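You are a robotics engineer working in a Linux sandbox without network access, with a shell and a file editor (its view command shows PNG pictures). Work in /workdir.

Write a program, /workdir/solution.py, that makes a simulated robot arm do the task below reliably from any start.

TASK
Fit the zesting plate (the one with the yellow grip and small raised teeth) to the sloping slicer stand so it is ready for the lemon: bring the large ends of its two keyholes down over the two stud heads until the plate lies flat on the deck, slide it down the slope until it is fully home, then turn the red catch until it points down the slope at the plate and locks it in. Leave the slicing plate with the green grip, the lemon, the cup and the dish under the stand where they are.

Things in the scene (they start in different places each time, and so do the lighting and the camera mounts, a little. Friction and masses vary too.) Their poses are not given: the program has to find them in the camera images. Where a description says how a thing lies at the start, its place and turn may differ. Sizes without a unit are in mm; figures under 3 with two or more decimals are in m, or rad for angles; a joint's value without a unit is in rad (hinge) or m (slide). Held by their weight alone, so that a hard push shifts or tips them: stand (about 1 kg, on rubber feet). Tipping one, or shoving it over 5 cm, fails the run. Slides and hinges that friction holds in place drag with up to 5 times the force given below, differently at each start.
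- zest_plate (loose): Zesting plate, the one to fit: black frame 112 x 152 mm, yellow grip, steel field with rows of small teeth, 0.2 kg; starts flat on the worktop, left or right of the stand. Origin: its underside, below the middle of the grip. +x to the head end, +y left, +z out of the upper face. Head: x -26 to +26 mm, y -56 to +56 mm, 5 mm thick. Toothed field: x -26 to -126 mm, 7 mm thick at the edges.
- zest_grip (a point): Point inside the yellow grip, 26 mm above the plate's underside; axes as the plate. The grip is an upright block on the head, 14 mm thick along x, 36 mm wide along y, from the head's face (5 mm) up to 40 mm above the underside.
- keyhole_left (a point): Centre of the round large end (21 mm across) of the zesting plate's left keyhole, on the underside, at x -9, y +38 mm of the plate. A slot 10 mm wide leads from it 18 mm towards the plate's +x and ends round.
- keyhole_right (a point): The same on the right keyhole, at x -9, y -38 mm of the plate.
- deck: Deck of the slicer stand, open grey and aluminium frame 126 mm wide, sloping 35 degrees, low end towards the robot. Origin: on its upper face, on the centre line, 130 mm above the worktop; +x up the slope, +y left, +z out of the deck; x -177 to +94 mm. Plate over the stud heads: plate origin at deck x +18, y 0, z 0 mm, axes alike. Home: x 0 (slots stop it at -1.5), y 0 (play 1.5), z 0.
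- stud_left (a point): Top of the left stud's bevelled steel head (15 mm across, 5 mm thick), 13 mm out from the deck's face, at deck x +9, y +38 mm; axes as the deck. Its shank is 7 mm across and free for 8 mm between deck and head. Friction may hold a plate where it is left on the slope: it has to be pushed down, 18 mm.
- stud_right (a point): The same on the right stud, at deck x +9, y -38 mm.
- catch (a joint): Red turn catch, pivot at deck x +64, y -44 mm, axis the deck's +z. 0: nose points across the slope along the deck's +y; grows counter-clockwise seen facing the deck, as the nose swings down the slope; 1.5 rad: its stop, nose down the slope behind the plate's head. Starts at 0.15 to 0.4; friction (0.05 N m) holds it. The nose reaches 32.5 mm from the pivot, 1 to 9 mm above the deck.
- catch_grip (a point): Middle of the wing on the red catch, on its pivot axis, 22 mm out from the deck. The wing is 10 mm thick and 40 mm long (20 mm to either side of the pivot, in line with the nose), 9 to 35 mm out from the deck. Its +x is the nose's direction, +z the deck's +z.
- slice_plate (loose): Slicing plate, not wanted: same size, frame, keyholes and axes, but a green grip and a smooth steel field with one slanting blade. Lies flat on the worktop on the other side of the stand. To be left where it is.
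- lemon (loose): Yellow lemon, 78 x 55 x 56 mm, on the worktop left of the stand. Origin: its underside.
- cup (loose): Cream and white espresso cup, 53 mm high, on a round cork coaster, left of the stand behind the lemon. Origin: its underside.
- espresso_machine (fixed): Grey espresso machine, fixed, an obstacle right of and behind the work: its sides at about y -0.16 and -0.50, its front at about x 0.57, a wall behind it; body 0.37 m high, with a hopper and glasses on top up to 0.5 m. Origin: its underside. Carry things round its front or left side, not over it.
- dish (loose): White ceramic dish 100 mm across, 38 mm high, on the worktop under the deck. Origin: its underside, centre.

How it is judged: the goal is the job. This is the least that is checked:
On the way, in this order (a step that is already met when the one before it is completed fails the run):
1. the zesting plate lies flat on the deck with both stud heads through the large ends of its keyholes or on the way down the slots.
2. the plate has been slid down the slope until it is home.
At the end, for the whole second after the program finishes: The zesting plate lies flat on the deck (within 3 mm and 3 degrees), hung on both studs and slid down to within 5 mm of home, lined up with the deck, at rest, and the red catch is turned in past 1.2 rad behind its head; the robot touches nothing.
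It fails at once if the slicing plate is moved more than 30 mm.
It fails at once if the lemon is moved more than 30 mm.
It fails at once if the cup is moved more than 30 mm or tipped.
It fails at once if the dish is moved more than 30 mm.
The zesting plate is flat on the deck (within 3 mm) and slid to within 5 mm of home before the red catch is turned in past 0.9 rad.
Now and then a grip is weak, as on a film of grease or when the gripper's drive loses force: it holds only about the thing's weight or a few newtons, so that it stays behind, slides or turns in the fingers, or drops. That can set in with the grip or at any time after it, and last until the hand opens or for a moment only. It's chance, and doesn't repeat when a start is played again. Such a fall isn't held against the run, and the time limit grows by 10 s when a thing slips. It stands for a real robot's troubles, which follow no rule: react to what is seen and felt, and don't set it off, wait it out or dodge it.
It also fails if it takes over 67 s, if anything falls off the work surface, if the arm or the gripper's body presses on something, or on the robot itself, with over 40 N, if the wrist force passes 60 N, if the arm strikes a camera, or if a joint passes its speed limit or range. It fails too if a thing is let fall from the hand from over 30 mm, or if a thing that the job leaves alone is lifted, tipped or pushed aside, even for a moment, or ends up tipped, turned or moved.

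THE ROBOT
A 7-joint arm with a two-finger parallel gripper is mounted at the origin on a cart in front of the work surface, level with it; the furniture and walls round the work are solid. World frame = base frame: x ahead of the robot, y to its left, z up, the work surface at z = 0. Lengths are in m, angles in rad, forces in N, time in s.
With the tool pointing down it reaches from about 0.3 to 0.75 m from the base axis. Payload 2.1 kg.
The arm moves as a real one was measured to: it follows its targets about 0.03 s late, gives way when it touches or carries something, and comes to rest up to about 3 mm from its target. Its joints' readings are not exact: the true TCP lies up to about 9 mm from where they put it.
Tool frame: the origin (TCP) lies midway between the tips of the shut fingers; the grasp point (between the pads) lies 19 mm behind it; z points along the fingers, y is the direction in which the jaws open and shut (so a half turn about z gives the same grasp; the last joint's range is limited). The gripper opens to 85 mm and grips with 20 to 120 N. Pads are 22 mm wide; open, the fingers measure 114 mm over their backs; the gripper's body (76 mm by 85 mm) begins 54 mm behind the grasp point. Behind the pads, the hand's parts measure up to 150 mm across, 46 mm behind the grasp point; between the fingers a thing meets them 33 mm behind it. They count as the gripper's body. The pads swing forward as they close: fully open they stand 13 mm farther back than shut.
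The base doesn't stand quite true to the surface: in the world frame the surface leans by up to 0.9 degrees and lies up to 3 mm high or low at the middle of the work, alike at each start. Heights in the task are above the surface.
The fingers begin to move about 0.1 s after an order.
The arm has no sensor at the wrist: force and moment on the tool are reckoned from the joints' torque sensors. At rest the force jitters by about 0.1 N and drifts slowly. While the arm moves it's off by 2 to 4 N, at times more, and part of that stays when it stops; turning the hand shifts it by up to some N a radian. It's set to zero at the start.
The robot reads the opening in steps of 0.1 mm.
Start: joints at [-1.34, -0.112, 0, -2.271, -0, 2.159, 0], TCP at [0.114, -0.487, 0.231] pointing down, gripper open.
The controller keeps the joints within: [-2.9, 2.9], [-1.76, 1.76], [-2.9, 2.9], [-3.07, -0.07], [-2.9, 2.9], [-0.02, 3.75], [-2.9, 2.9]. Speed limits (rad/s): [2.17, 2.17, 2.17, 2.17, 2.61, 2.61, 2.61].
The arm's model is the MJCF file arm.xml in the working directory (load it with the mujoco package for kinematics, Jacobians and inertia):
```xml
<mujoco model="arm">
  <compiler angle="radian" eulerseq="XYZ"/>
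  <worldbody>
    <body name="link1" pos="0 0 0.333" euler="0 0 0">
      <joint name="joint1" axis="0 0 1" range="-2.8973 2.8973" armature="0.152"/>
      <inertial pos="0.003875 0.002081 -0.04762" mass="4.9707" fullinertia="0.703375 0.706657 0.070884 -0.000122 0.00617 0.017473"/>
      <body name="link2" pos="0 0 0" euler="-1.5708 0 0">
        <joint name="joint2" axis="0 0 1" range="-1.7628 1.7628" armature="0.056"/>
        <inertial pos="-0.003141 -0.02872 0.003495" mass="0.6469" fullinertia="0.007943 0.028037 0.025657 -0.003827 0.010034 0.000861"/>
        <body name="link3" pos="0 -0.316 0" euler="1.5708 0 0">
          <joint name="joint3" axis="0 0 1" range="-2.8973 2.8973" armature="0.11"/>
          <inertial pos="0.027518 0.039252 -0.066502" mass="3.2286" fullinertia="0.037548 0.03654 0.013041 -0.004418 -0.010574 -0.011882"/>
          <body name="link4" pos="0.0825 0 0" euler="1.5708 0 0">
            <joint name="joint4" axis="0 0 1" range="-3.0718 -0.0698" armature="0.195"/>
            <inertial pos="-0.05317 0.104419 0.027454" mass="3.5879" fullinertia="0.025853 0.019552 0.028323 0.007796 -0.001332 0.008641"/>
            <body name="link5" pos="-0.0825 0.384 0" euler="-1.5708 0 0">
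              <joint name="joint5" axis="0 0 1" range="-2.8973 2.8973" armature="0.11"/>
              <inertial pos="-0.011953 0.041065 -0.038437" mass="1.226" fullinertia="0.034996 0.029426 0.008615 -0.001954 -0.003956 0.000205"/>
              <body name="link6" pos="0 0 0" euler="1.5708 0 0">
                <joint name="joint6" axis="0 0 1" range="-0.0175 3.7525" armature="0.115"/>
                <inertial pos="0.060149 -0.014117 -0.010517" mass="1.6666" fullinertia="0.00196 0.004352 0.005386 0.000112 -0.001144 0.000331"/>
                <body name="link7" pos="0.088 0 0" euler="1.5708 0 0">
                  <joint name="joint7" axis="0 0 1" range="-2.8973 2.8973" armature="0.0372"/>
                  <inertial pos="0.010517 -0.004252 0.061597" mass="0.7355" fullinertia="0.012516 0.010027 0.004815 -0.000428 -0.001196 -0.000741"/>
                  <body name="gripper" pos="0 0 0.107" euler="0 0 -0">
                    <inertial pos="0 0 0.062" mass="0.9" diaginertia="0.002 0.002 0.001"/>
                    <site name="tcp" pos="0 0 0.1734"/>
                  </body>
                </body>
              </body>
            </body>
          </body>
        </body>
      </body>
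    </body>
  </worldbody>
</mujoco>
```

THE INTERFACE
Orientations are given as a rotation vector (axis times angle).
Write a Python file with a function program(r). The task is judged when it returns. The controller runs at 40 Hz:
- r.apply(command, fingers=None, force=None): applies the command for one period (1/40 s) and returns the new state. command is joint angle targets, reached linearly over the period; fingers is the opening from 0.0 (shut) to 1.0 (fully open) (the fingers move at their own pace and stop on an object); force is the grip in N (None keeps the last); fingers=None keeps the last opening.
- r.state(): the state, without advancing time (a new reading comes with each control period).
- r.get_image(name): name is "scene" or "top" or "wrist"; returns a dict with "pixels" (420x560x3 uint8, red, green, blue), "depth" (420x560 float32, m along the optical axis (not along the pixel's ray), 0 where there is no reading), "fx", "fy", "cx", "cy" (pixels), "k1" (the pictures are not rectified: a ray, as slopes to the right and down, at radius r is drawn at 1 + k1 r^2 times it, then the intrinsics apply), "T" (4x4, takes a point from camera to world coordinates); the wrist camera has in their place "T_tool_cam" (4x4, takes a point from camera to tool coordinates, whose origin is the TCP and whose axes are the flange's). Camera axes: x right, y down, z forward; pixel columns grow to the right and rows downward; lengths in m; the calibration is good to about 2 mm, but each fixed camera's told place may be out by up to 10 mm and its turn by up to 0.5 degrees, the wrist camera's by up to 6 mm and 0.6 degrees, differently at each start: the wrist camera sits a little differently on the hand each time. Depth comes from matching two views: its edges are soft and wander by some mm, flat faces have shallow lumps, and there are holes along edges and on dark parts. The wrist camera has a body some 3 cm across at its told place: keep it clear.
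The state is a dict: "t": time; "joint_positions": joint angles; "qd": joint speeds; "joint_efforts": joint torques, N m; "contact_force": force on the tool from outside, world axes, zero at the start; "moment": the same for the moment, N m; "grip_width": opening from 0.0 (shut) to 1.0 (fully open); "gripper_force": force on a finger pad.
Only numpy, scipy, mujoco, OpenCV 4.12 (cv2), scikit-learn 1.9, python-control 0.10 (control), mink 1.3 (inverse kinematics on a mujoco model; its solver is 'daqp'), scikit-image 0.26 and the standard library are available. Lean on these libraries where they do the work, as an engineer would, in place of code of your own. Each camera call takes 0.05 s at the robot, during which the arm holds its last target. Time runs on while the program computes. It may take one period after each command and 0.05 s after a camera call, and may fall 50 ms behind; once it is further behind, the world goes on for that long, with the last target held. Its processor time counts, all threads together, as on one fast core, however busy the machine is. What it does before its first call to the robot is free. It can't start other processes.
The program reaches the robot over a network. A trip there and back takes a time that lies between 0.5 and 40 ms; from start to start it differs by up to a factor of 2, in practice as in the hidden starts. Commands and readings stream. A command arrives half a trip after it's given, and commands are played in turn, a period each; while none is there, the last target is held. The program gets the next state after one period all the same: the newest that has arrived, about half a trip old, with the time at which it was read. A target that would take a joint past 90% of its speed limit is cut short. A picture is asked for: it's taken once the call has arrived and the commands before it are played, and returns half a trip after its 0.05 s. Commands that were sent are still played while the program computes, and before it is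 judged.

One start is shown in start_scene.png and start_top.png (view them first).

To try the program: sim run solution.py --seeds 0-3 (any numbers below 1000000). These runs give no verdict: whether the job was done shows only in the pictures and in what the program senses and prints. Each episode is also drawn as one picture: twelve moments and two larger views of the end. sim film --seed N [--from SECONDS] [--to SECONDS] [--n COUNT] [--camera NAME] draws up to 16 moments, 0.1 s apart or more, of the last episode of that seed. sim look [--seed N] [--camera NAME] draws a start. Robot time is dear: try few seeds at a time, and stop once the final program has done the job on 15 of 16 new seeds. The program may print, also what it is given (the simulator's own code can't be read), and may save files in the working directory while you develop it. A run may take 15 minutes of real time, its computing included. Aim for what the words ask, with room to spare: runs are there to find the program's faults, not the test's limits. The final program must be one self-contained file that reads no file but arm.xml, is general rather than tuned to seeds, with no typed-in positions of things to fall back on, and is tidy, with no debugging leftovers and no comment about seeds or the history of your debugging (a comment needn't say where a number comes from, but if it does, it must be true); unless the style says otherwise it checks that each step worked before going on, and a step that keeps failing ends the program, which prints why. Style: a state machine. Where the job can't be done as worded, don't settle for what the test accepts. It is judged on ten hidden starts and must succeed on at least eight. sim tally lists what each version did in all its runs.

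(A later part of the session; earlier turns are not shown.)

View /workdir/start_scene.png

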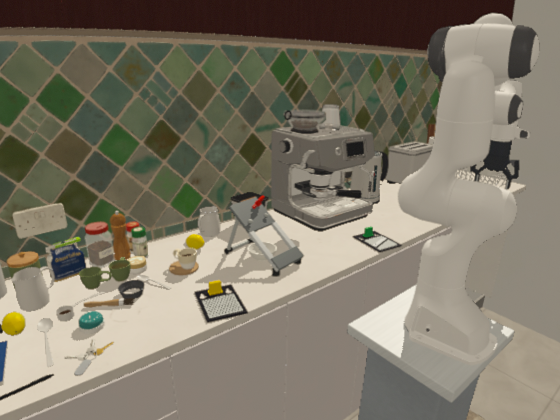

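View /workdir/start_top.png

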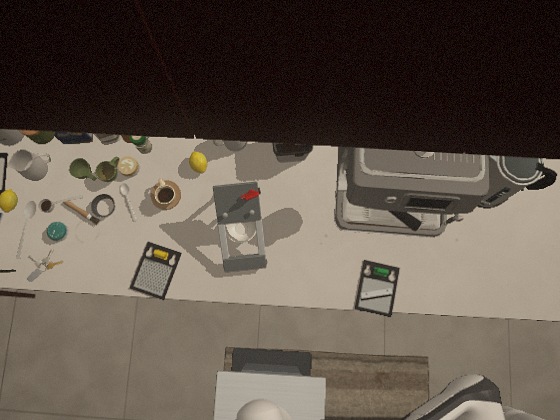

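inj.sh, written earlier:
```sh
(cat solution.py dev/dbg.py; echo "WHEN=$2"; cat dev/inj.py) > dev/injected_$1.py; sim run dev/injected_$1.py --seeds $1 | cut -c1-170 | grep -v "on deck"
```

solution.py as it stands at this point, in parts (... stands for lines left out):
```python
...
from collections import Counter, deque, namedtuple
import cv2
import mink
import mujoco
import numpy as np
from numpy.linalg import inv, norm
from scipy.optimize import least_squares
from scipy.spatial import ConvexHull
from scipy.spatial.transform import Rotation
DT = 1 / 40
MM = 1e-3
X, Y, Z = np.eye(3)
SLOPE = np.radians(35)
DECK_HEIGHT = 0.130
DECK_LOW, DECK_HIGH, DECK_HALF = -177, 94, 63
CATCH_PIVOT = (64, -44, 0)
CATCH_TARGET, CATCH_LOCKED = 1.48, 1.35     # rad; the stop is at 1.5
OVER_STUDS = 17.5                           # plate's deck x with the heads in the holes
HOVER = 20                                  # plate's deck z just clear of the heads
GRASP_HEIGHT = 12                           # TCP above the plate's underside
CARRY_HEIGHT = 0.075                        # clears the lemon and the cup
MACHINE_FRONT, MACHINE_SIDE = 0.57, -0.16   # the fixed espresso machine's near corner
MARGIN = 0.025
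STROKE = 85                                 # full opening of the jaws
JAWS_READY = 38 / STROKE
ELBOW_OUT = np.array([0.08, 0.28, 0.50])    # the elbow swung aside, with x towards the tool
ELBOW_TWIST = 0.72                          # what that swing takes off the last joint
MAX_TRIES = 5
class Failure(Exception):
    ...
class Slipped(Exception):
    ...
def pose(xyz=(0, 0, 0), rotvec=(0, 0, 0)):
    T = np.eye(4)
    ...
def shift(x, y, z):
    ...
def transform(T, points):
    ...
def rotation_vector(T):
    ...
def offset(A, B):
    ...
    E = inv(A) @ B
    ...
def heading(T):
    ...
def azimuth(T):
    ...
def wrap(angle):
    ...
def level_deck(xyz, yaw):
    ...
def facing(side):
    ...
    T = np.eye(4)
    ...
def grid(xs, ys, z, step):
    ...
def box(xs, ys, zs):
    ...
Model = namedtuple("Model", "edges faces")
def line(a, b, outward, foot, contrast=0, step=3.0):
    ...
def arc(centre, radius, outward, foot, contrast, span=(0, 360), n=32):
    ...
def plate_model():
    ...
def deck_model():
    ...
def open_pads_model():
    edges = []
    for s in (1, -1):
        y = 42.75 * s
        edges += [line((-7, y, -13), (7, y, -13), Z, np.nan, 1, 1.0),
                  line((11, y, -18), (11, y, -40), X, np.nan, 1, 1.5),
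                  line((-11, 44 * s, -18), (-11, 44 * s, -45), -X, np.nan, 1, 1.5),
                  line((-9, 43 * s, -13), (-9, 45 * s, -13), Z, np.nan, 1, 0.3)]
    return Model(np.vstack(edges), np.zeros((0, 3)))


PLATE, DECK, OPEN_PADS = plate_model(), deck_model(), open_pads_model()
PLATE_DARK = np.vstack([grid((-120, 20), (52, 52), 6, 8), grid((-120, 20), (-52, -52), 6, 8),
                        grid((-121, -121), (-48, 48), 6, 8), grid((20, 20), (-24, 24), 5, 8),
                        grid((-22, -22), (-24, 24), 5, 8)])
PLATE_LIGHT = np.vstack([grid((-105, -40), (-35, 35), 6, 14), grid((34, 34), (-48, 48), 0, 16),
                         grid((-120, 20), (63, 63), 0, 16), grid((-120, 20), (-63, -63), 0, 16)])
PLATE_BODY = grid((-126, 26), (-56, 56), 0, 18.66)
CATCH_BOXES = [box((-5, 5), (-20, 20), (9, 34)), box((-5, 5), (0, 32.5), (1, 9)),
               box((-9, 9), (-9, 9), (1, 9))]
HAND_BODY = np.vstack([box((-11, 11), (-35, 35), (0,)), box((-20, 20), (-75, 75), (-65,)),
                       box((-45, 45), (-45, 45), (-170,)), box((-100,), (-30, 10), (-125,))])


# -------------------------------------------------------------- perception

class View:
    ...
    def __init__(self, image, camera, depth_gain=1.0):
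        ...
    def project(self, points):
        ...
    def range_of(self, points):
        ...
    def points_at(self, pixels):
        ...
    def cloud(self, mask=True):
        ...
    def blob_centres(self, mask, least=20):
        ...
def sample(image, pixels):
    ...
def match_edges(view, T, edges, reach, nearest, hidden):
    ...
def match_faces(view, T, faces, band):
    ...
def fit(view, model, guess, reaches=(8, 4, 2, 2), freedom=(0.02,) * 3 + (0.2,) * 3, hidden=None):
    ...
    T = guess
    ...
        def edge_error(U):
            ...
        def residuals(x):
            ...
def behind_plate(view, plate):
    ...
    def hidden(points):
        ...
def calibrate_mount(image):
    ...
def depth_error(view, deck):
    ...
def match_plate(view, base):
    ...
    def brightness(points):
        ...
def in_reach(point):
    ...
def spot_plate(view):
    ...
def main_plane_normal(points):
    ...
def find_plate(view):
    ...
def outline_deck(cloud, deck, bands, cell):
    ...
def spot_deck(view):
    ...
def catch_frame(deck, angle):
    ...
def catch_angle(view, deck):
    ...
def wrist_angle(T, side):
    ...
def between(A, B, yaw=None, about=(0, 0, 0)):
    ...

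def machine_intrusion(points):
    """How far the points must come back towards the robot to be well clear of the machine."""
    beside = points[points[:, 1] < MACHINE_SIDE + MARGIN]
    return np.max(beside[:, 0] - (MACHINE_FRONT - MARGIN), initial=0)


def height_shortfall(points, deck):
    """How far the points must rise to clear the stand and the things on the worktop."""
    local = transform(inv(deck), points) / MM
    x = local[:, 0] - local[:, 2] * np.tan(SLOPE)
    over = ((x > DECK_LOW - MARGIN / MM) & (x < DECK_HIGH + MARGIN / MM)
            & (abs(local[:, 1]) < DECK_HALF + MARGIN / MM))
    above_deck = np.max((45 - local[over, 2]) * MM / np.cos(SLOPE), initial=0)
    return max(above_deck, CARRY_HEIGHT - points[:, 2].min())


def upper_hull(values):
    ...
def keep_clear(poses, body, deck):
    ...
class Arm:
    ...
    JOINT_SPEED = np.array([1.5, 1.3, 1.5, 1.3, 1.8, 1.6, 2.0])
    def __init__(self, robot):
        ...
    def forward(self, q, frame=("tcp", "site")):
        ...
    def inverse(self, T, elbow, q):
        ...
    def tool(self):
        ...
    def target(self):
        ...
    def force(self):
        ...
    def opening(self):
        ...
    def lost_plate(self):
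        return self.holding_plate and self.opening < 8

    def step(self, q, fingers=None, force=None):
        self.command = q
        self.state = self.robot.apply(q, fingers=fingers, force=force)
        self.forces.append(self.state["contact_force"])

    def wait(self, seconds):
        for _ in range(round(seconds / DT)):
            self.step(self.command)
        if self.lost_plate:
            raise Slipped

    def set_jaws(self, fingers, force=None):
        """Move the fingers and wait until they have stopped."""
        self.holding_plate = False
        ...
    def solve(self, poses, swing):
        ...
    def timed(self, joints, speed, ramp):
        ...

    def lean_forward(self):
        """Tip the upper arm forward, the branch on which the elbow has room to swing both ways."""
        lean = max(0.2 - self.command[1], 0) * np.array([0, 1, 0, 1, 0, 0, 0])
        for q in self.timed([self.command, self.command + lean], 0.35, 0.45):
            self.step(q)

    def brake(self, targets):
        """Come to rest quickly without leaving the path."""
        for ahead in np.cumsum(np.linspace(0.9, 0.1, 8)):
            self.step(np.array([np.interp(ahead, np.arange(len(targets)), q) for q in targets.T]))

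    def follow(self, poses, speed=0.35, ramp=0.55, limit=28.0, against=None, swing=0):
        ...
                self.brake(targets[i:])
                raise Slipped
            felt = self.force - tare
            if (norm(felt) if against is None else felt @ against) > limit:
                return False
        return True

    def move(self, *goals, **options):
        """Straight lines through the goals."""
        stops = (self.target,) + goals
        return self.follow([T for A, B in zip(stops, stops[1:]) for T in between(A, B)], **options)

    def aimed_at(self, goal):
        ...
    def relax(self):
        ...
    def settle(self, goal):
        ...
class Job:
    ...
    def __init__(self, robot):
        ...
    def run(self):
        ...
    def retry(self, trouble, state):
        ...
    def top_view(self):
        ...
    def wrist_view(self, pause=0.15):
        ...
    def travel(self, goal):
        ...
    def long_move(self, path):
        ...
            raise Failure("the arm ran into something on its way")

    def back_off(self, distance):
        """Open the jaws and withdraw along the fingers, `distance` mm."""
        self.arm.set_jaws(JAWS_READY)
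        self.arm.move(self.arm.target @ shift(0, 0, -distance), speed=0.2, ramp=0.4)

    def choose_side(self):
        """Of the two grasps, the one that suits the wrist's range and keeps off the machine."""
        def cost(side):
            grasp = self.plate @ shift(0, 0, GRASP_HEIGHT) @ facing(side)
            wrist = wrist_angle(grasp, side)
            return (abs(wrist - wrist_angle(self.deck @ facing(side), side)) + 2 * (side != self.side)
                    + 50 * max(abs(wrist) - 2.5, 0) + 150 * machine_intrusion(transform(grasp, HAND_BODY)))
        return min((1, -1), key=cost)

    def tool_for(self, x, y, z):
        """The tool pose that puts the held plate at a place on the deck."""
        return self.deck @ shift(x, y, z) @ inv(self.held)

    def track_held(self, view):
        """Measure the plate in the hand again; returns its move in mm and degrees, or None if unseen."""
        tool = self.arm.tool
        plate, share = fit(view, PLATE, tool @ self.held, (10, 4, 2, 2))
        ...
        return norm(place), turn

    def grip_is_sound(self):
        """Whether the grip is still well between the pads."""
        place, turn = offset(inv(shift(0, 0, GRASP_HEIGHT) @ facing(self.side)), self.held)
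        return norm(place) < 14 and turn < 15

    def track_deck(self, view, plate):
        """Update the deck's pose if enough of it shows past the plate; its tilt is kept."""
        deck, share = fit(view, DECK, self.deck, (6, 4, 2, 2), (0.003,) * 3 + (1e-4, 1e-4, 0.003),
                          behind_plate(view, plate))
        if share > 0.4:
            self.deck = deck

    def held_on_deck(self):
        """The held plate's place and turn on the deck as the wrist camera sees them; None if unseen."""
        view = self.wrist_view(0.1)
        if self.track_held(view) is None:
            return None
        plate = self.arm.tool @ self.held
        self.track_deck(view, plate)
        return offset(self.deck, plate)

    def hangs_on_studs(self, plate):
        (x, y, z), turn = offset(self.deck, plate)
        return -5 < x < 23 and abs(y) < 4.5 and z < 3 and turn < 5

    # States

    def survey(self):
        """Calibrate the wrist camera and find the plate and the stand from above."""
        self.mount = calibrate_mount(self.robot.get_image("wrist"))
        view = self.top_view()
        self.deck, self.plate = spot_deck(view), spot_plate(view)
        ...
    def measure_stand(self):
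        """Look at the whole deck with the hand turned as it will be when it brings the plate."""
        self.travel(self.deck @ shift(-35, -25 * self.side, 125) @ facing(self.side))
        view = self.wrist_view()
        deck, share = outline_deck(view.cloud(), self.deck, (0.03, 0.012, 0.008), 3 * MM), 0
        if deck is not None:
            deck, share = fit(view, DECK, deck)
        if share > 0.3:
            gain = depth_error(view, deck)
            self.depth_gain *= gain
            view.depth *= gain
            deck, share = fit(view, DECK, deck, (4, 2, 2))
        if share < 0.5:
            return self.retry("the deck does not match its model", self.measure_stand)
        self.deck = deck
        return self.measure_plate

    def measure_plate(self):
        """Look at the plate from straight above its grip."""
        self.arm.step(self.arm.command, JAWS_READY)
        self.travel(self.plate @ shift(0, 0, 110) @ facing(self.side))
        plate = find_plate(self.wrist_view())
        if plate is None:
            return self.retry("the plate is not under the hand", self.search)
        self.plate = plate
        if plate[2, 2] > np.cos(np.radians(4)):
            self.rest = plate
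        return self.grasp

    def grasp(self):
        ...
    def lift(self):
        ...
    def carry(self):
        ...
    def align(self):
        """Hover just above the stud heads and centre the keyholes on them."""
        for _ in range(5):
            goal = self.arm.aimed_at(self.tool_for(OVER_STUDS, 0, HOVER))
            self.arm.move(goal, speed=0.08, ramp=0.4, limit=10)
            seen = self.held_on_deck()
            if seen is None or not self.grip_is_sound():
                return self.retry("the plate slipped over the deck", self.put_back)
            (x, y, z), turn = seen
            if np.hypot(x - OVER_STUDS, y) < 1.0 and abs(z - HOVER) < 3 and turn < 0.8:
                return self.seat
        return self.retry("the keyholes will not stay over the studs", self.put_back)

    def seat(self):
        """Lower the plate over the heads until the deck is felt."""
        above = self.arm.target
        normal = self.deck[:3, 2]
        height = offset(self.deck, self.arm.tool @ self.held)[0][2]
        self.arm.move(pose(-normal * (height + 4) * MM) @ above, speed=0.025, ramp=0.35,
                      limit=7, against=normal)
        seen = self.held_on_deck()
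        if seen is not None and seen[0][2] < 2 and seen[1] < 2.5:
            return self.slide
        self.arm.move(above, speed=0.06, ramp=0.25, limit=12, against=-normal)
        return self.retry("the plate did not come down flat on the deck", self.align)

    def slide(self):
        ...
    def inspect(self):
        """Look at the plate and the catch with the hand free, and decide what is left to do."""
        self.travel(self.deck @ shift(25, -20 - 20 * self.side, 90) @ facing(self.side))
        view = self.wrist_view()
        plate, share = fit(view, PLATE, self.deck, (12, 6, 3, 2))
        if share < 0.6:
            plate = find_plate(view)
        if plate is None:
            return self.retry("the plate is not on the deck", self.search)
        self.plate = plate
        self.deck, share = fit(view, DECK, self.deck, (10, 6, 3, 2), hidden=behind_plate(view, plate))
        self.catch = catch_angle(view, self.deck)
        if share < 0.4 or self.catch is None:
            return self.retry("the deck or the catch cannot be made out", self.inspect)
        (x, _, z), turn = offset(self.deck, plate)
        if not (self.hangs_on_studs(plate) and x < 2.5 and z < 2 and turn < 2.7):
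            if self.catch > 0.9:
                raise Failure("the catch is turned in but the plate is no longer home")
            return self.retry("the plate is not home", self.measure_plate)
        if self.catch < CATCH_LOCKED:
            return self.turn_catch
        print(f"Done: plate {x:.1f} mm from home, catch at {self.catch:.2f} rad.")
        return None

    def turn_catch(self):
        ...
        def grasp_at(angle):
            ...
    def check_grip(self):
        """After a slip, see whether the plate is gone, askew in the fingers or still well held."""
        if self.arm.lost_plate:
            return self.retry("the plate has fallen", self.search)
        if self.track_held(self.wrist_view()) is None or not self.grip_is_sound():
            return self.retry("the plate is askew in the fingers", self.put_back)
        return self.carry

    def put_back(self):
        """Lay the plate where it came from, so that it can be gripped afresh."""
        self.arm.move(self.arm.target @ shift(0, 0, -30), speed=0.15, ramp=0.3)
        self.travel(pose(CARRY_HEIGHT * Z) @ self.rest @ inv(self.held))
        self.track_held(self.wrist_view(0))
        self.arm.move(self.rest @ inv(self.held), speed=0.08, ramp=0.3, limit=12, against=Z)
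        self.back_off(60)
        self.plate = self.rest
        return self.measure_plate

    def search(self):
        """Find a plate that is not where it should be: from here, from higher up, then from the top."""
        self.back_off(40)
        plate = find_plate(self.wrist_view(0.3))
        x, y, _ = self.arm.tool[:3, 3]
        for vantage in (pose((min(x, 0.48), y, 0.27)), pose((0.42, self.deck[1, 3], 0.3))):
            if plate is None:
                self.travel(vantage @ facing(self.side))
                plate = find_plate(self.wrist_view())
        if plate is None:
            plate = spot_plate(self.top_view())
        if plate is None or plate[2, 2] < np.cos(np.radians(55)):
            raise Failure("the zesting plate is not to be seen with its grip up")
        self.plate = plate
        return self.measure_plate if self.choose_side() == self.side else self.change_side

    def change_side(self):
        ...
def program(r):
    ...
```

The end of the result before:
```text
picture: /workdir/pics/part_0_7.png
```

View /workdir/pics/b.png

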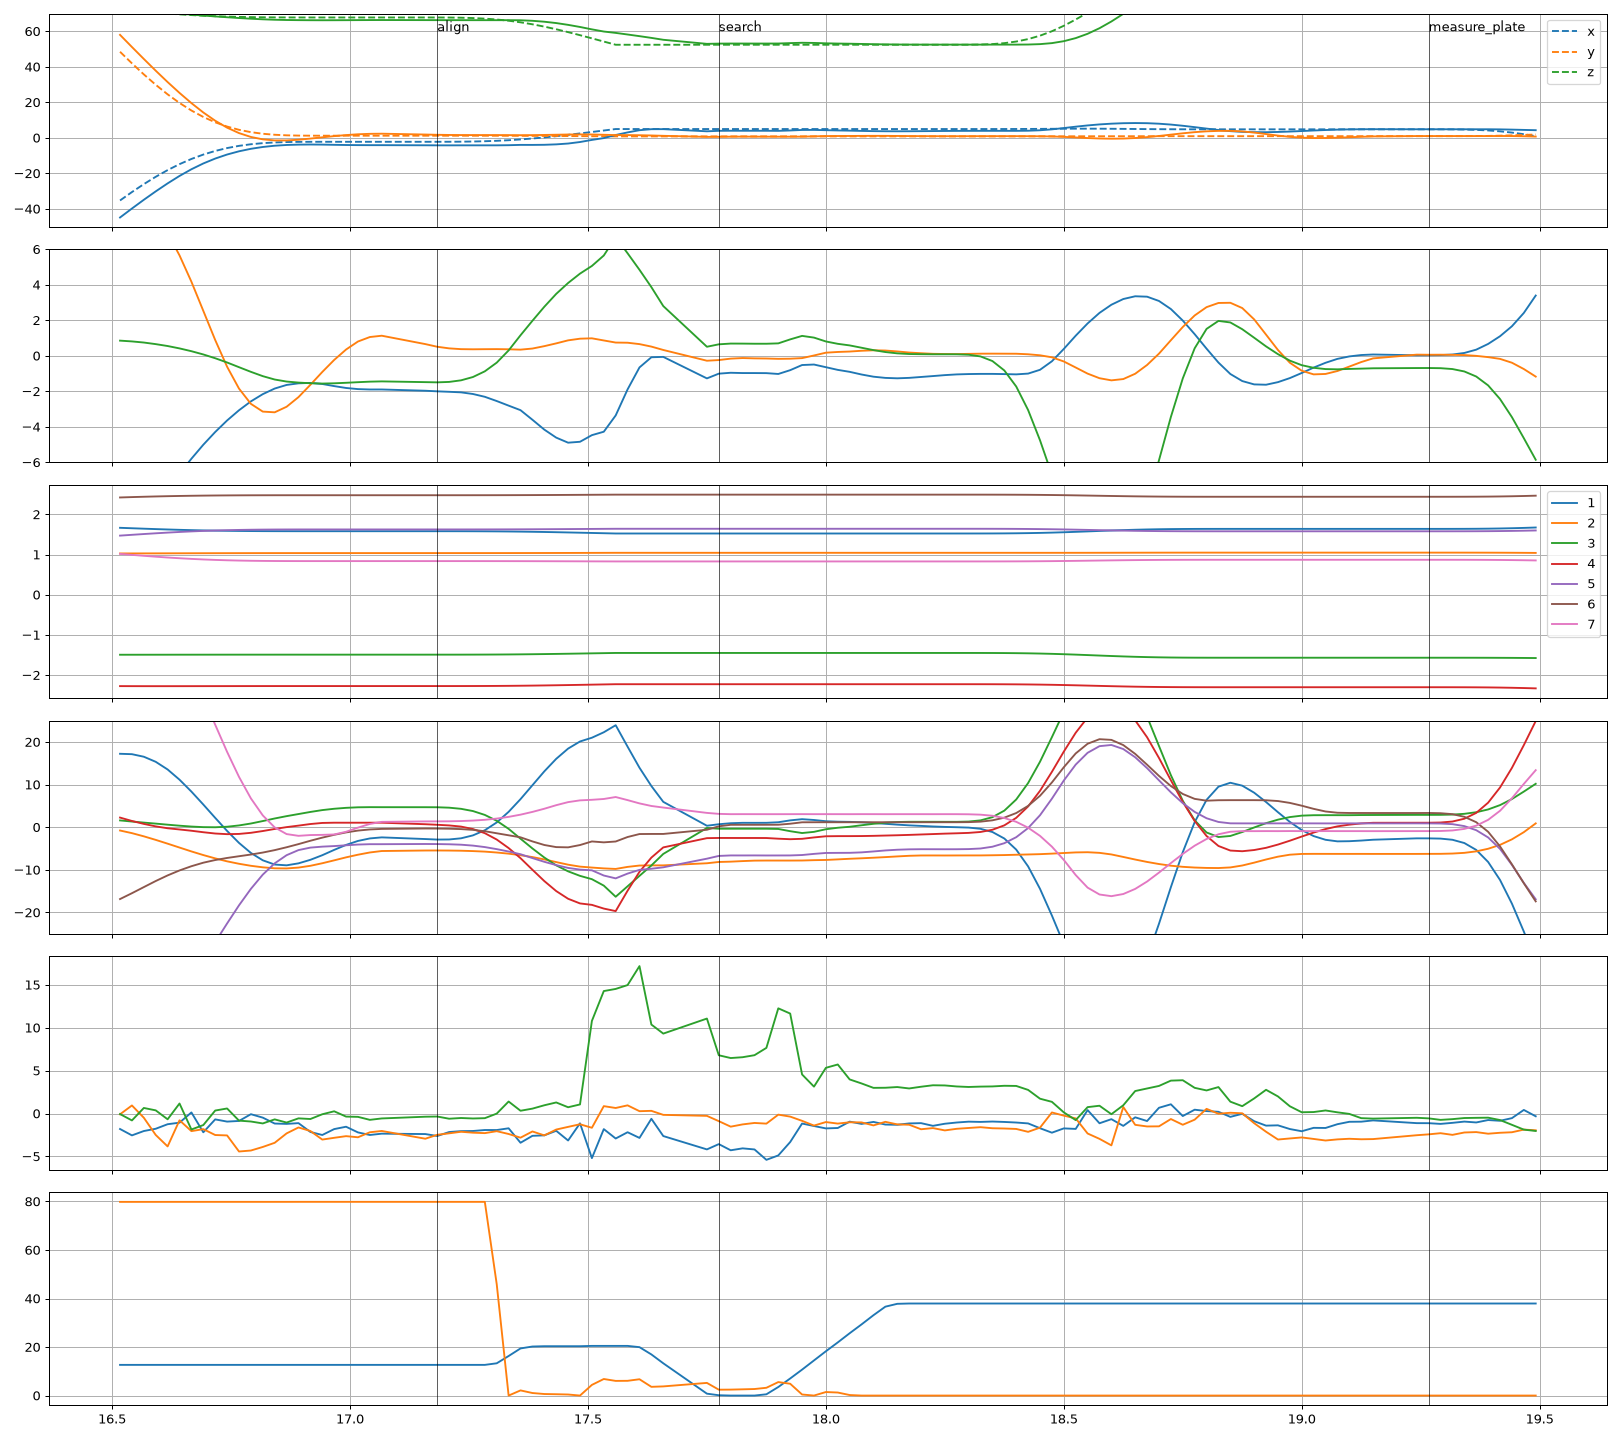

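```bash
cd /workdir; python - <<'E'
s=open('solution.py').read()
def rep(a,b):
    global s
    assert a in s,a
    s=s.replace(a,b)
a=s.index('    def brake('); b=s.index('    def move(self')
s=s[:a]+'''    def halt(self, targets, index, fast):
        """Stop on the path: brake if moving fast, else return to where the lagging arm is."""
        for ahead in np.cumsum(np.linspace(0.9, 0.1, 8)) if fast else (-1.5, -3):
            self.step(np.array([np.interp(index + ahead, np.arange(len(targets)), q) for q in targets.T]))

    def follow(self, poses, speed=0.35, ramp=0.55, limit=28.0, against=None, swing=0):
        """Run along the poses; False if stopped by a force over `limit` (along `against`, if given).

        Raises Slipped if the plate is lost, or on a long move (`swing`) if the squeeze on it fades.
        """
        targets = self.timed(self.solve(poses, swing), speed, ramp)
        tare = self.force
        least_squeeze = 0.5 * self.state["gripper_force"] if self.holding_plate and swing else -np.inf
        for i, q in enumerate(targets):
            self.step(q)
            if self.lost_plate or self.state["gripper_force"] < least_squeeze:
                self.halt(targets, i, fast=speed > 0.2)
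                raise Slipped
            felt = self.force - tare
            if (norm(felt) if against is None else felt @ against) > limit:
                self.halt(targets, i, fast=False)
                return False
        return True

'''+s[b:]
a=s.index('    def track_deck('); b=s.index('    def hangs_on_studs')
s=s[:a]+'''    def track_deck(self, view, plate):
        """Measure the deck past the plate, searching wider if the stand has been nudged; False if unseen."""
        hidden = behind_plate(view, plate)
        deck, share = fit(view, DECK, self.deck, (6, 4, 2, 2), (0.003,) * 3 + (1e-4, 1e-4, 0.003), hidden)
        for x, y in ((0, 0), (12, 0), (-12, 0), (0, 12), (0, -12), (24, 0), (-24, 0)):
            if share > 0.6:
                break
            wide = fit(view, DECK, shift(x, y, 0) @ self.deck, (16, 10, 6, 3, 2),
                       (0.01,) * 3 + (0.003, 1e-4, 0.03), hidden)
            deck, share = max((deck, share), wide, key=lambda result: result[1])
        if share > 0.45:
            self.deck = deck
        return share > 0.45

    def held_on_deck(self):
        """The held plate's place and turn on the deck as the wrist camera sees them; None if unseen."""
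        view = self.wrist_view(0.1)
        if self.track_held(view) is None or not self.track_deck(view, self.arm.tool @ self.held):
            return None
        return offset(self.deck, self.arm.tool @ self.held)

'''+s[b:]
rep('''        plate = find_plate(self.wrist_view())
        if plate is None:
            return self.retry("the plate is not under the hand", self.search)
        self.plate = plate
        if plate[2, 2] > np.cos(np.radians(4)):
            self.rest = plate
''','''        view = self.wrist_view()
        plate = find_plate(view)
        if plate is None:
            return self.retry("the plate is not under the hand", self.search)
        self.plate = plate
        if plate[2, 2] > np.cos(np.radians(4)):
            self.rest = plate
        else:
            self.track_deck(view, plate)    # it leans on the stand, and may have moved it
''')
rep('''        self.deck, share = fit(view, DECK, self.deck, (10, 6, 3, 2), hidden=behind_plate(view, plate))
        self.catch = catch_angle(view, self.deck)
        if share < 0.4 or self.catch is None:
''','''        self.catch = catch_angle(view, self.deck) if self.track_deck(view, plate) else None
        if self.catch is None:
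''')
rep('''            self.arm.move(goal, speed=0.08, ramp=0.4, limit=10)
            seen = self.held_on_deck()
            if seen is None or not self.grip_is_sound():
                return self.retry("the plate slipped over the deck", self.put_back)
''','''            self.arm.move(goal, speed=0.06, ramp=0.4, limit=8)
            seen = self.held_on_deck()
            if not self.grip_is_sound():
                return self.retry("the plate slipped over the deck", self.put_back)
            if seen is None:
                continue
''')
rep('"the keyholes will not stay over the studs"','"the keyholes are not seen to be over the studs"')
rep("limit=7, against=normal","limit=6, against=normal")
rep('''        if self.track_held(self.wrist_view()) is None or not self.grip_is_sound():
            return self.retry("the plate is askew''','''        if self.track_held(self.wrist_view()) is None or not self.grip_is_sound():
            return self.retry("the plate is askew''')
rep('''        if self.arm.lost_plate:
            return self.retry("the plate has fallen", self.search)
''','''        self.arm.hold(0.2)
        if self.arm.lost_plate:
            return self.retry("the plate has fallen", self.search)
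''')
rep("self.track_held(self.wrist_view()) is None or not self.grip_is_sound():\n            return self.retry(\"the plate is askew","self.track_held(self.wrist_view(0)) is None or not self.grip_is_sound():\n            return self.retry(\"the plate is askew")
rep('''    def wait(self, seconds):
        for _ in range(round(seconds / DT)):
            self.step(self.command)
        if''','''    def hold(self, seconds):
        for _ in range(round(seconds / DT)):
            self.step(self.command)

    def wait(self, seconds):
        """Hold still, and raise Slipped if the plate is lost meanwhile."""
        self.hold(seconds)
        if''')
open('solution.py','w').write(s)
E
sh dev/inj.sh 11 "('align',0.2,5)" > /tmp/i0 & sh dev/inj.sh 12 "('seat',0.2,5)" >/tmp/i1 & sh dev/inj.sh 1 "('carry',1.05,6)" >/tmp/i2 & sh dev/inj.sh 4 "('carry',2.3,6)" >/tmp/i3 & wait; cat /tmp/i[0-3]
```

```text
seed 11: ran (37.39 s, 0.45 s of it while the program computed)
  peaks (forces smoothed over 0.04 s; joint_speed as a share of its limit): {'wrist_N': 8.95, 'joint_speed': 0.8}
  printed:
    [0.0] survey
    [0.9] measure_stand side 1 plate [ 452.6 -345.6    0.     4.     0.     0. ] deck [553.4  -3.8 130.  -12.5 -35.    0. ]
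    [4.6] measure_plate
    [6.5] grasp side 1 plate [ 461.5 -344.2  -10.3    5.6   -0.9    0.4] deck [568.5  -6.6 126.8 -13.6 -35.9   0.5]
    [8.6] lift held [ 0.  -0.5 11.4 -0.3  0.4  0. ] w 12.6
    [9.3] carry held [-0.  -0.5 11.4 -0.2  0.6 -0. ] w 12.6
    [11.3] align held [ 0.  -0.4 11.3 -0.2  0.6  0. ] w 12.6
      INJECT at 11.525 [ 0.54 -0.    0.18]
    12.3 s: the plate slipped over the deck; going to put_back
    [12.3] put_back held [ 0.1 -0.6 33.5 -0.1  1.   1. ] w 11.0
    [17.0] measure_plate
    [17.8] grasp side 1 plate [ 461.8 -343.7  -10.6    5.3   -0.9    0.6] deck [567.6  -5.9 125.  -13.2 -35.9   0.3]
    [19.7] lift held [-0.  -0.  11.  -0.2  0.5  0.2] w 12.8
    [20.4] carry held [-0.1 -0.  11.1 -0.2  0.6  0.2] w 12.8
    [22.4] align held [ 0.   0.1 10.8 -0.2  0.7  0.3] w 12.8
    [24.1] seat
    [25.4] slide
    [28.5] inspect
    [29.4] turn_catch catch 0.37 plate (array([-0.83, -0.5 ,  0.11]), np.float64(0.23117498753752197))
    [34.4] inspect
    Done: plate -0.8 mm from home, catch at 1.47 rad.
    shares [0.96, 0.8, 0.83, 0.85, 0.97, 0.74, 0.73, 0.74, 0.56, 0.88, 0.71, 0.89, 0.98, 0.76, 0.73, 0.78, 0.83, 0.8, 0.84, 0.81, 0.78, 0.63, 0.97, 0.93, 0.98, 0.93]
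    /workdir/data/run_627740740954.pkl
seed 11 drawn, picture: /workdir/pics/film_29_11.png
1 run
seed 12: ran (29.68 s, 0.35 s of it while the program computed)
  peaks (forces smoothed over 0.04 s; joint_speed as a share of its limit): {'wrist_N': 7.66, 'joint_speed': 0.79}
  printed:
    [0.0] survey
    [0.9] measure_stand side 1 plate [ 461.9 -309.3    0.   -16.     0.     0. ] deck [615.3  59.  130.   -7.6 -35.    0. ]
    [4.8] measure_plate
    [6.8] grasp side 1 plate [ 458.1 -316.7  -10.3  -13.8    0.1    0.5] deck [613.2  48.5 125.1  -9.4 -35.1   0.5]
    [8.8] lift held [ 0.1 -1.1 11.3  0.1 -0.  -0.1] w 12.6
    [9.6] carry held [ 0.1 -1.1 11.3 -0.1  0.1 -0.2] w 12.6
    [11.7] align held [ 0.2 -0.9 11.3 -0.  -0.  -0.1] w 12.6
    [12.7] seat
      INJECT at 12.9583 [0.61 0.05 0.16]
    13.8 s: the plate did not come down flat on the deck; going to align
    [13.8] align held [-2.7 -2.3 22.9  0.4 -8.1  5.4] w 11.9
    [16.7] seat
    [18.0] slide
    [20.8] inspect
    [21.8] turn_catch catch 0.36 plate (array([-0.9 , -0.51,  0.34]), np.float64(0.21917638998780878))
    [26.8] inspect
    Done: plate -1.0 mm from home, catch at 1.47 rad.
    shares [0.96, 0.9, 0.89, 0.91, 0.98, 0.89, 0.81, 0.82, 0.76, 0.83, 0.61, 0.69, 0.95, 0.88, 0.88, 0.85, 0.9, 0.89, 0.91, 0.84, 0.85, 0.77, 0.97, 0.91, 0.96, 0.89]
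    /workdir/data/run_616984343266.pkl
seed 12 drawn, picture: /workdir/pics/film_27_12.png
1 run
seed 1: ran (32.83 s, 0.56 s of it while the program computed)
  peaks (forces smoothed over 0.04 s; joint_speed as a share of its limit): {'wrist_N': 7.36, 'joint_speed': 0.79}
  printed:
    [0.0] survey
    [0.9] measure_stand side 1 plate [442.6 377.8   0.   -8.    0.    0. ] deck [620.2  81.3 130.   14.3 -35.    0. ]
    [4.8] measure_plate
    [6.8] grasp side 1 plate [447.  365.   -5.2  -5.6  -0.2  -0.1] deck [629.1  66.9 125.2  13.1 -35.3   0.2]
    [8.8] lift held [ 0.2 -0.3 11.4 -0.3  0.  -0.1] w 12.6
    [9.6] carry held [ 0.2 -0.3 11.4 -0.2 -0.  -0.1] w 12.6
      INJECT at 10.6333 [0.54 0.19 0.15]
    11.0 s: the grip gave way; going to check_grip
    [11.0] check_grip
    11.2 s: the plate has fallen; going to search
    [11.2] search
    [12.7] measure_plate
    [13.9] grasp side 1 plate [534.7  80.   66.4  13.1 -34.2  -1.9] deck [629.2  66.4 126.   13.5 -35.3   0. ]
    [15.9] lift held [ 0.2 -0.4 11.  -0.3  0.1 -0.1] w 12.8
    [16.7] carry held [ 0.2 -0.4 11.  -0.3  0.  -0. ] w 12.8
    [17.9] align held [ 0.2 -0.5 10.9 -0.3  0.3 -0.1] w 12.8
    [19.6] seat
    [20.9] slide
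    [23.9] inspect
    [24.9] turn_catch catch 0.29 plate (array([-0.87, -0.52,  0.2 ]), np.float64(0.2686367663010334))
    [29.9] inspect
    Done: plate -0.9 mm from home, catch at 1.48 rad.
    shares [0.92, 0.79, 0.79, 0.83, 0.93, 0.82, 0.84, 0.98, 0.95, 0.77, 0.81, 0.76, 0.84, 0.88, 0.83, 0.81, 0.83, 0.81, 0.74, 0.95, 0.85, 0.96, 0.87]
    /workdir/data/run_620304879768.pkl
seed 1 drawn, picture: /workdir/pics/film_28_1.png
1 run
seed 4: ran (34.29 s, 0.47 s of it while the program computed)
  peaks (forces smoothed over 0.04 s; joint_speed as a share of its limit): {'wrist_N': 6.82, 'joint_speed': 0.79}
  printed:
    [0.0] survey
    [0.9] measure_stand side -1 plate [ 449.9  321.6    0.  -108.     0.     0. ] deck [614.1  45.6 130.  -15.  -35.   -0. ]
    [4.9] measure_plate
    [6.7] grasp side -1 plate [ 454.2  325.1   -0.8 -106.3    0.6    0.5] deck [625.   53.4 130.3 -11.4 -35.6   0.6]
    [8.6] lift held [-0.2  0.7 11.4 -0.2  0.2 -0.2] w 12.6
    [9.4] carry held [-0.2  0.7 11.4 -0.2  0.3 -0.1] w 12.6
      INJECT at 11.725 [0.56 0.22 0.13]
    12.1 s: the grip gave way; going to check_grip
    [12.1] check_grip
    12.3 s: the plate has fallen; going to search
    [12.3] search
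    [13.8] measure_plate
    [15.0] grasp side -1 plate [539.8 204.8  -0.7 -36.5  -0.3   1.1] deck [625.   53.4 130.3 -11.4 -35.6   0.6]
    [17.0] lift held [ 0.  -0.4 11.7 -0.2  0.  -0.2] w 12.6
    [17.8] carry held [-0.  -0.4 11.7 -0.2  0.2 -0.2] w 12.6
    [19.2] align held [ 0.1 -0.5 11.7 -0.2  0.1 -0.3] w 12.6
    [20.9] seat
    [22.3] slide
    [25.3] inspect
    [26.2] turn_catch catch 0.37 plate (array([-0.91,  0.31,  0.32]), np.float64(0.24999175221837341))
    [31.3] inspect
    Done: plate -0.9 mm from home, catch at 1.50 rad.
    shares [0.93, 0.67, 0.77, 0.79, 0.98, 0.9, 0.95, 0.98, 0.99, 0.93, 0.94, 0.91, 0.89, 0.78, 0.86, 0.76, 0.92, 0.64, 0.97, 0.91, 0.98, 0.87]
    /workdir/data/run_623803507419.pkl
seed 4 drawn, picture: /workdir/pics/film_30_4.png
1 run
```

```bash
cd /workdir; python - <<'E'
s=open('solution.py').read()
def rep(a,b):
    global s
    assert a in s,a
    s=s.replace(a,b)
a=s.index('    def put_back('); b=s.index('    def search(')
s=s[:a]+'''    def set_down(self):
        """Lay the plate down to grip it afresh: on the stud heads if it is over them, else where it lay."""
        (x, y, _), turn = offset(self.deck, self.arm.tool @ self.held)
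        if np.hypot(x, y) < 40 and turn < 30:
            place = self.deck @ shift(0, 0, 12) @ pose(rotvec=-np.radians(5) * Y)
            self.arm.move(place @ shift(0, 0, 12) @ inv(self.held), speed=0.06, ramp=0.3, limit=8)
        else:
            place = self.rest
            self.travel(place @ pose(CARRY_HEIGHT * Z) @ inv(self.held))
        self.track_held(self.wrist_view(0))
        self.arm.move(place @ inv(self.held), speed=0.05, ramp=0.3, limit=8, against=place[:3, 2])
        self.back_off(60)
        self.plate = place
        return self.measure_plate

'''+s[b:]
s=s.replace('self.put_back','self.set_down')
rep('''def height_shortfall(points, deck):
    """How far the points must rise to clear the stand and the things on the worktop."""
''','''def stand_intrusion(points, deck):
    """How far the points must rise to be well clear of the stand, its studs and its catch."""
''')
rep('''    above_deck = np.max((45 - local[over, 2]) * MM / np.cos(SLOPE), initial=0)
    return max(above_deck, CARRY_HEIGHT - points[:, 2].min())
''','''    return np.max((45 - local[over, 2]) * MM / np.cos(SLOPE), initial=0)


def height_shortfall(points, deck):
    """How far the points must rise to clear the stand and the things on the worktop."""
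    return max(stand_intrusion(points, deck), CARRY_HEIGHT - points[:, 2].min())
''')
rep('''HAND_BODY = np''','''CAMERA_BODY = box((-100,), (-30, 10), (-125,))
HAND_BODY = np''')
rep("(-170,)), box((-100,), (-30, 10), (-125,))])","(-170,)), CAMERA_BODY])")
a=s.index('    def choose_side('); b=s.index('    def tool_for(')
s=s[:a]+'''    def choose_side(self):
        """Of the two grasps, the one that suits the wrist's range and keeps the camera clear."""
        def cost(side):
            grasp = self.plate @ shift(0, 0, GRASP_HEIGHT) @ facing(side)
            wrist = wrist_angle(grasp, side)
            turn = abs(wrist - wrist_angle(self.deck @ facing(side), side))
            intrusion = (machine_intrusion(transform(grasp, HAND_BODY))
                         + stand_intrusion(transform(grasp, CAMERA_BODY), self.deck))
            return turn + 2 * (side != self.side) + 50 * max(abs(wrist) - 2.5, 0) + 150 * intrusion
        return min((1, -1), key=cost)

'''+s[b:]
open('solution.py','w').write(s)
E
sed -i 's/put_back/set_down/g' dev/dbg.py
OMP_NUM_THREADS=1 python dev/kin.py 7 150 | grep -E "FAIL|^\[-|Err"
cat > dev/force.py <<'E'

_cs=Job.choose_side; _fp=find_plate; CNT=Counter()
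def cs(self): return -self.side if CUR[0]=='search' else _cs(self)
Job.choose_side=cs
def find_plate(v):
    if CUR[0]=='search':
        CNT['s']+=1
        if CNT['s']<3: return None
    return _fp(v)
E
(cat solution.py dev/dbg.py; echo "WHEN=('carry',0.5,8)"; cat dev/inj.py dev/force.py) > dev/forced.py
(sim run dev/forced.py --seeds 12 | cut -c1-170 | grep -v "on deck" > /tmp/i1) & sh dev/inj.sh 11 "('align',0.2,5)" > /tmp/i0 & sh dev/inj.sh 13 "('seat',0.1,14)" >/tmp/i2 & wait; cat /tmp/i[0-2]
```

```text
[-2.82 -0.11 -2.14 -2.89 -1.93  1.49 -2.63] [ 2.45  1.23  2.05 -1.46  1.93  2.74  2.45]
seed 11: ran (28.52 s, 0.55 s of it while the program computed)
  peaks (forces smoothed over 0.04 s; joint_speed as a share of its limit): {'wrist_N': 7.14, 'joint_speed': 0.8}
  printed:
    [0.0] survey
    [0.9] measure_stand side 1 plate [ 452.6 -345.6    0.     4.     0.     0. ] deck [553.4  -3.8 130.  -12.5 -35.    0. ]
    [4.6] measure_plate
    [6.5] grasp side 1 plate [ 461.5 -344.2  -10.2    5.6   -1.     0.5] deck [568.5  -6.6 126.9 -13.6 -35.9   0.5]
    [8.6] lift held [ 0.  -0.5 11.4 -0.2  0.4  0. ] w 12.6
    [9.3] carry held [-0.  -0.5 11.5 -0.2  0.5 -0. ] w 12.6
    [11.3] align held [ 0.  -0.5 11.3 -0.2  0.6  0. ] w 12.6
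      INJECT at 11.5083 [ 0.54 -0.    0.18]
    12.3 s: the plate slipped over the deck; going to set_down
    [12.3] set_down held [ 0.1 -0.5 34.1 -0.   0.8  0.8] w 13.2
    [14.6] measure_plate
    [15.5] grasp side 1 plate [549.6  -2.1 125.9 -13.3 -36.    0.1] deck [550.6  -1.8 126.4 -13.2 -35.9   0.3]
    [17.5] slide
    [19.7] inspect
    [20.6] turn_catch catch 0.37 plate (array([-0.87, -0.29,  0.16]), np.float64(0.09401656429777587))
    [25.6] inspect
    Done: plate -0.9 mm from home, catch at 1.47 rad.
    shares [0.96, 0.82, 0.82, 0.85, 0.96, 0.75, 0.73, 0.73, 0.56, 0.94, 0.71, 0.89, 0.92, 0.25, 0.88, 0.83, 0.96, 0.92, 0.96, 0.91]
    /workdir/data/run_735971935303.pkl
seed 11 drawn, picture: /workdir/pics/film_32_11.png
1 run
seed 12: ran (42.37 s, 0.55 s of it while the program computed)
  peaks (forces smoothed over 0.04 s; joint_speed as a share of its limit): {'wrist_N': 8.12, 'joint_speed': 0.78}
  printed:
    [0.0] survey
    [0.9] measure_stand side 1 plate [ 461.9 -309.3    0.   -16.     0.     0. ] deck [615.3  59.  130.   -7.6 -35.    0. ]
    [4.8] measure_plate
    [6.8] grasp side 1 plate [ 458.1 -316.7  -10.5  -13.8    0.1    0.5] deck [613.2  48.5 125.1  -9.4 -35.1   0.5]
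    [8.7] lift held [ 0.1 -1.1 10.9  0.1  0.3 -0. ] w 12.8
    [9.5] carry held [ 0.1 -1.1 11.2 -0.1  0.1 -0.2] w 12.8
      INJECT at 10.0417 [ 0.47 -0.3   0.08]
    10.4 s: the grip gave way; going to check_grip
    [10.4] check_grip
    10.6 s: the plate has fallen; going to search
    [10.6] search
    [14.7] change_side
    [19.8] measure_stand side -1 plate [ 499.5 -199.3    0.   -20.     0.     0. ] deck [613.2  48.5 125.1  -9.4 -35.1   0.5]
    [21.2] measure_plate
    [23.0] grasp side -1 plate [ 501.6 -199.1   -4.8  -19.9   -0.8    1.4] deck [615.1  55.1 130.3  -9.2 -35.8   0.8]
    [24.9] lift held [ 0.1 -0.  11.1  0.3  0.2  0.1] w 12.8
    [25.7] carry held [ 0.1  0.  11.1  0.2  0.3  0. ] w 12.8
    [27.5] align held [ 0.2  0.1 11.   0.1  0.4  0.2] w 12.8
    [29.2] seat
    [30.6] slide
    [33.4] inspect
    [34.3] turn_catch catch 0.38 plate (array([-0.97,  0.51,  0.11]), np.float64(0.15611534277255648))
    [39.4] inspect
    Done: plate -1.0 mm from home, catch at 1.49 rad.
    shares [0.96, 0.91, 0.88, 0.9, 0.97, 0.92, 0.76, 0.04, 0.86, 0.87, 0.86, 0.95, 0.79, 0.87, 0.89, 0.89, 0.75, 0.89, 0.81, 0.76, 0.63, 0.94, 0.89, 0.96, 0.9]
    /workdir/data/run_746500325566.pkl
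seed 12 drawn, picture: /workdir/pics/film_31_12.png
1 run
seed 13: ran (25.3 s, 0.44 s of it while the program computed)
  peaks (forces smoothed over 0.04 s; joint_speed as a share of its limit): {'wrist_N': 4.37, 'joint_speed': 0.79}
  printed:
    [0.0] survey
    [0.9] measure_stand side 1 plate [ 481.1 -273.8    0.   -16.     0.     0. ] deck [647.4  19.3 130.   -4.  -35.   -0. ]
    [4.7] measure_plate
    [6.5] grasp side 1 plate [ 468.9 -276.2   -9.7  -14.4   -0.6    0.9] deck [640.4   7.9 125.9  -7.  -35.6   1. ]
    [8.4] lift held [ 0.2 -0.2 11.   0.1  0.4  0. ] w 12.8
    [9.2] carry held [ 0.1 -0.1 11.  -0.   0.5  0. ] w 12.8
    [11.1] align held [ 0.2 -0.  11.2 -0.   0.4 -0. ] w 12.8
    [12.8] seat
      INJECT at 12.9 [0.64 0.01 0.16]
    [13.5] slide
    [16.5] inspect
    [17.4] turn_catch catch 0.37 plate (array([-0.8 , -0.53,  0.41]), np.float64(0.2933187006139272))
    [22.4] inspect
    Done: plate -0.8 mm from home, catch at 1.47 rad.
    shares [0.93, 0.74, 0.88, 0.94, 0.97, 0.92, 0.91, 0.91, 0.93, 0.81, 0.9, 0.88, 0.53, 0.89, 0.77, 0.95, 0.95, 0.93, 0.94]
    /workdir/data/run_730232185325.pkl
seed 13 drawn, picture: /workdir/pics/film_33_13.png
1 run
```

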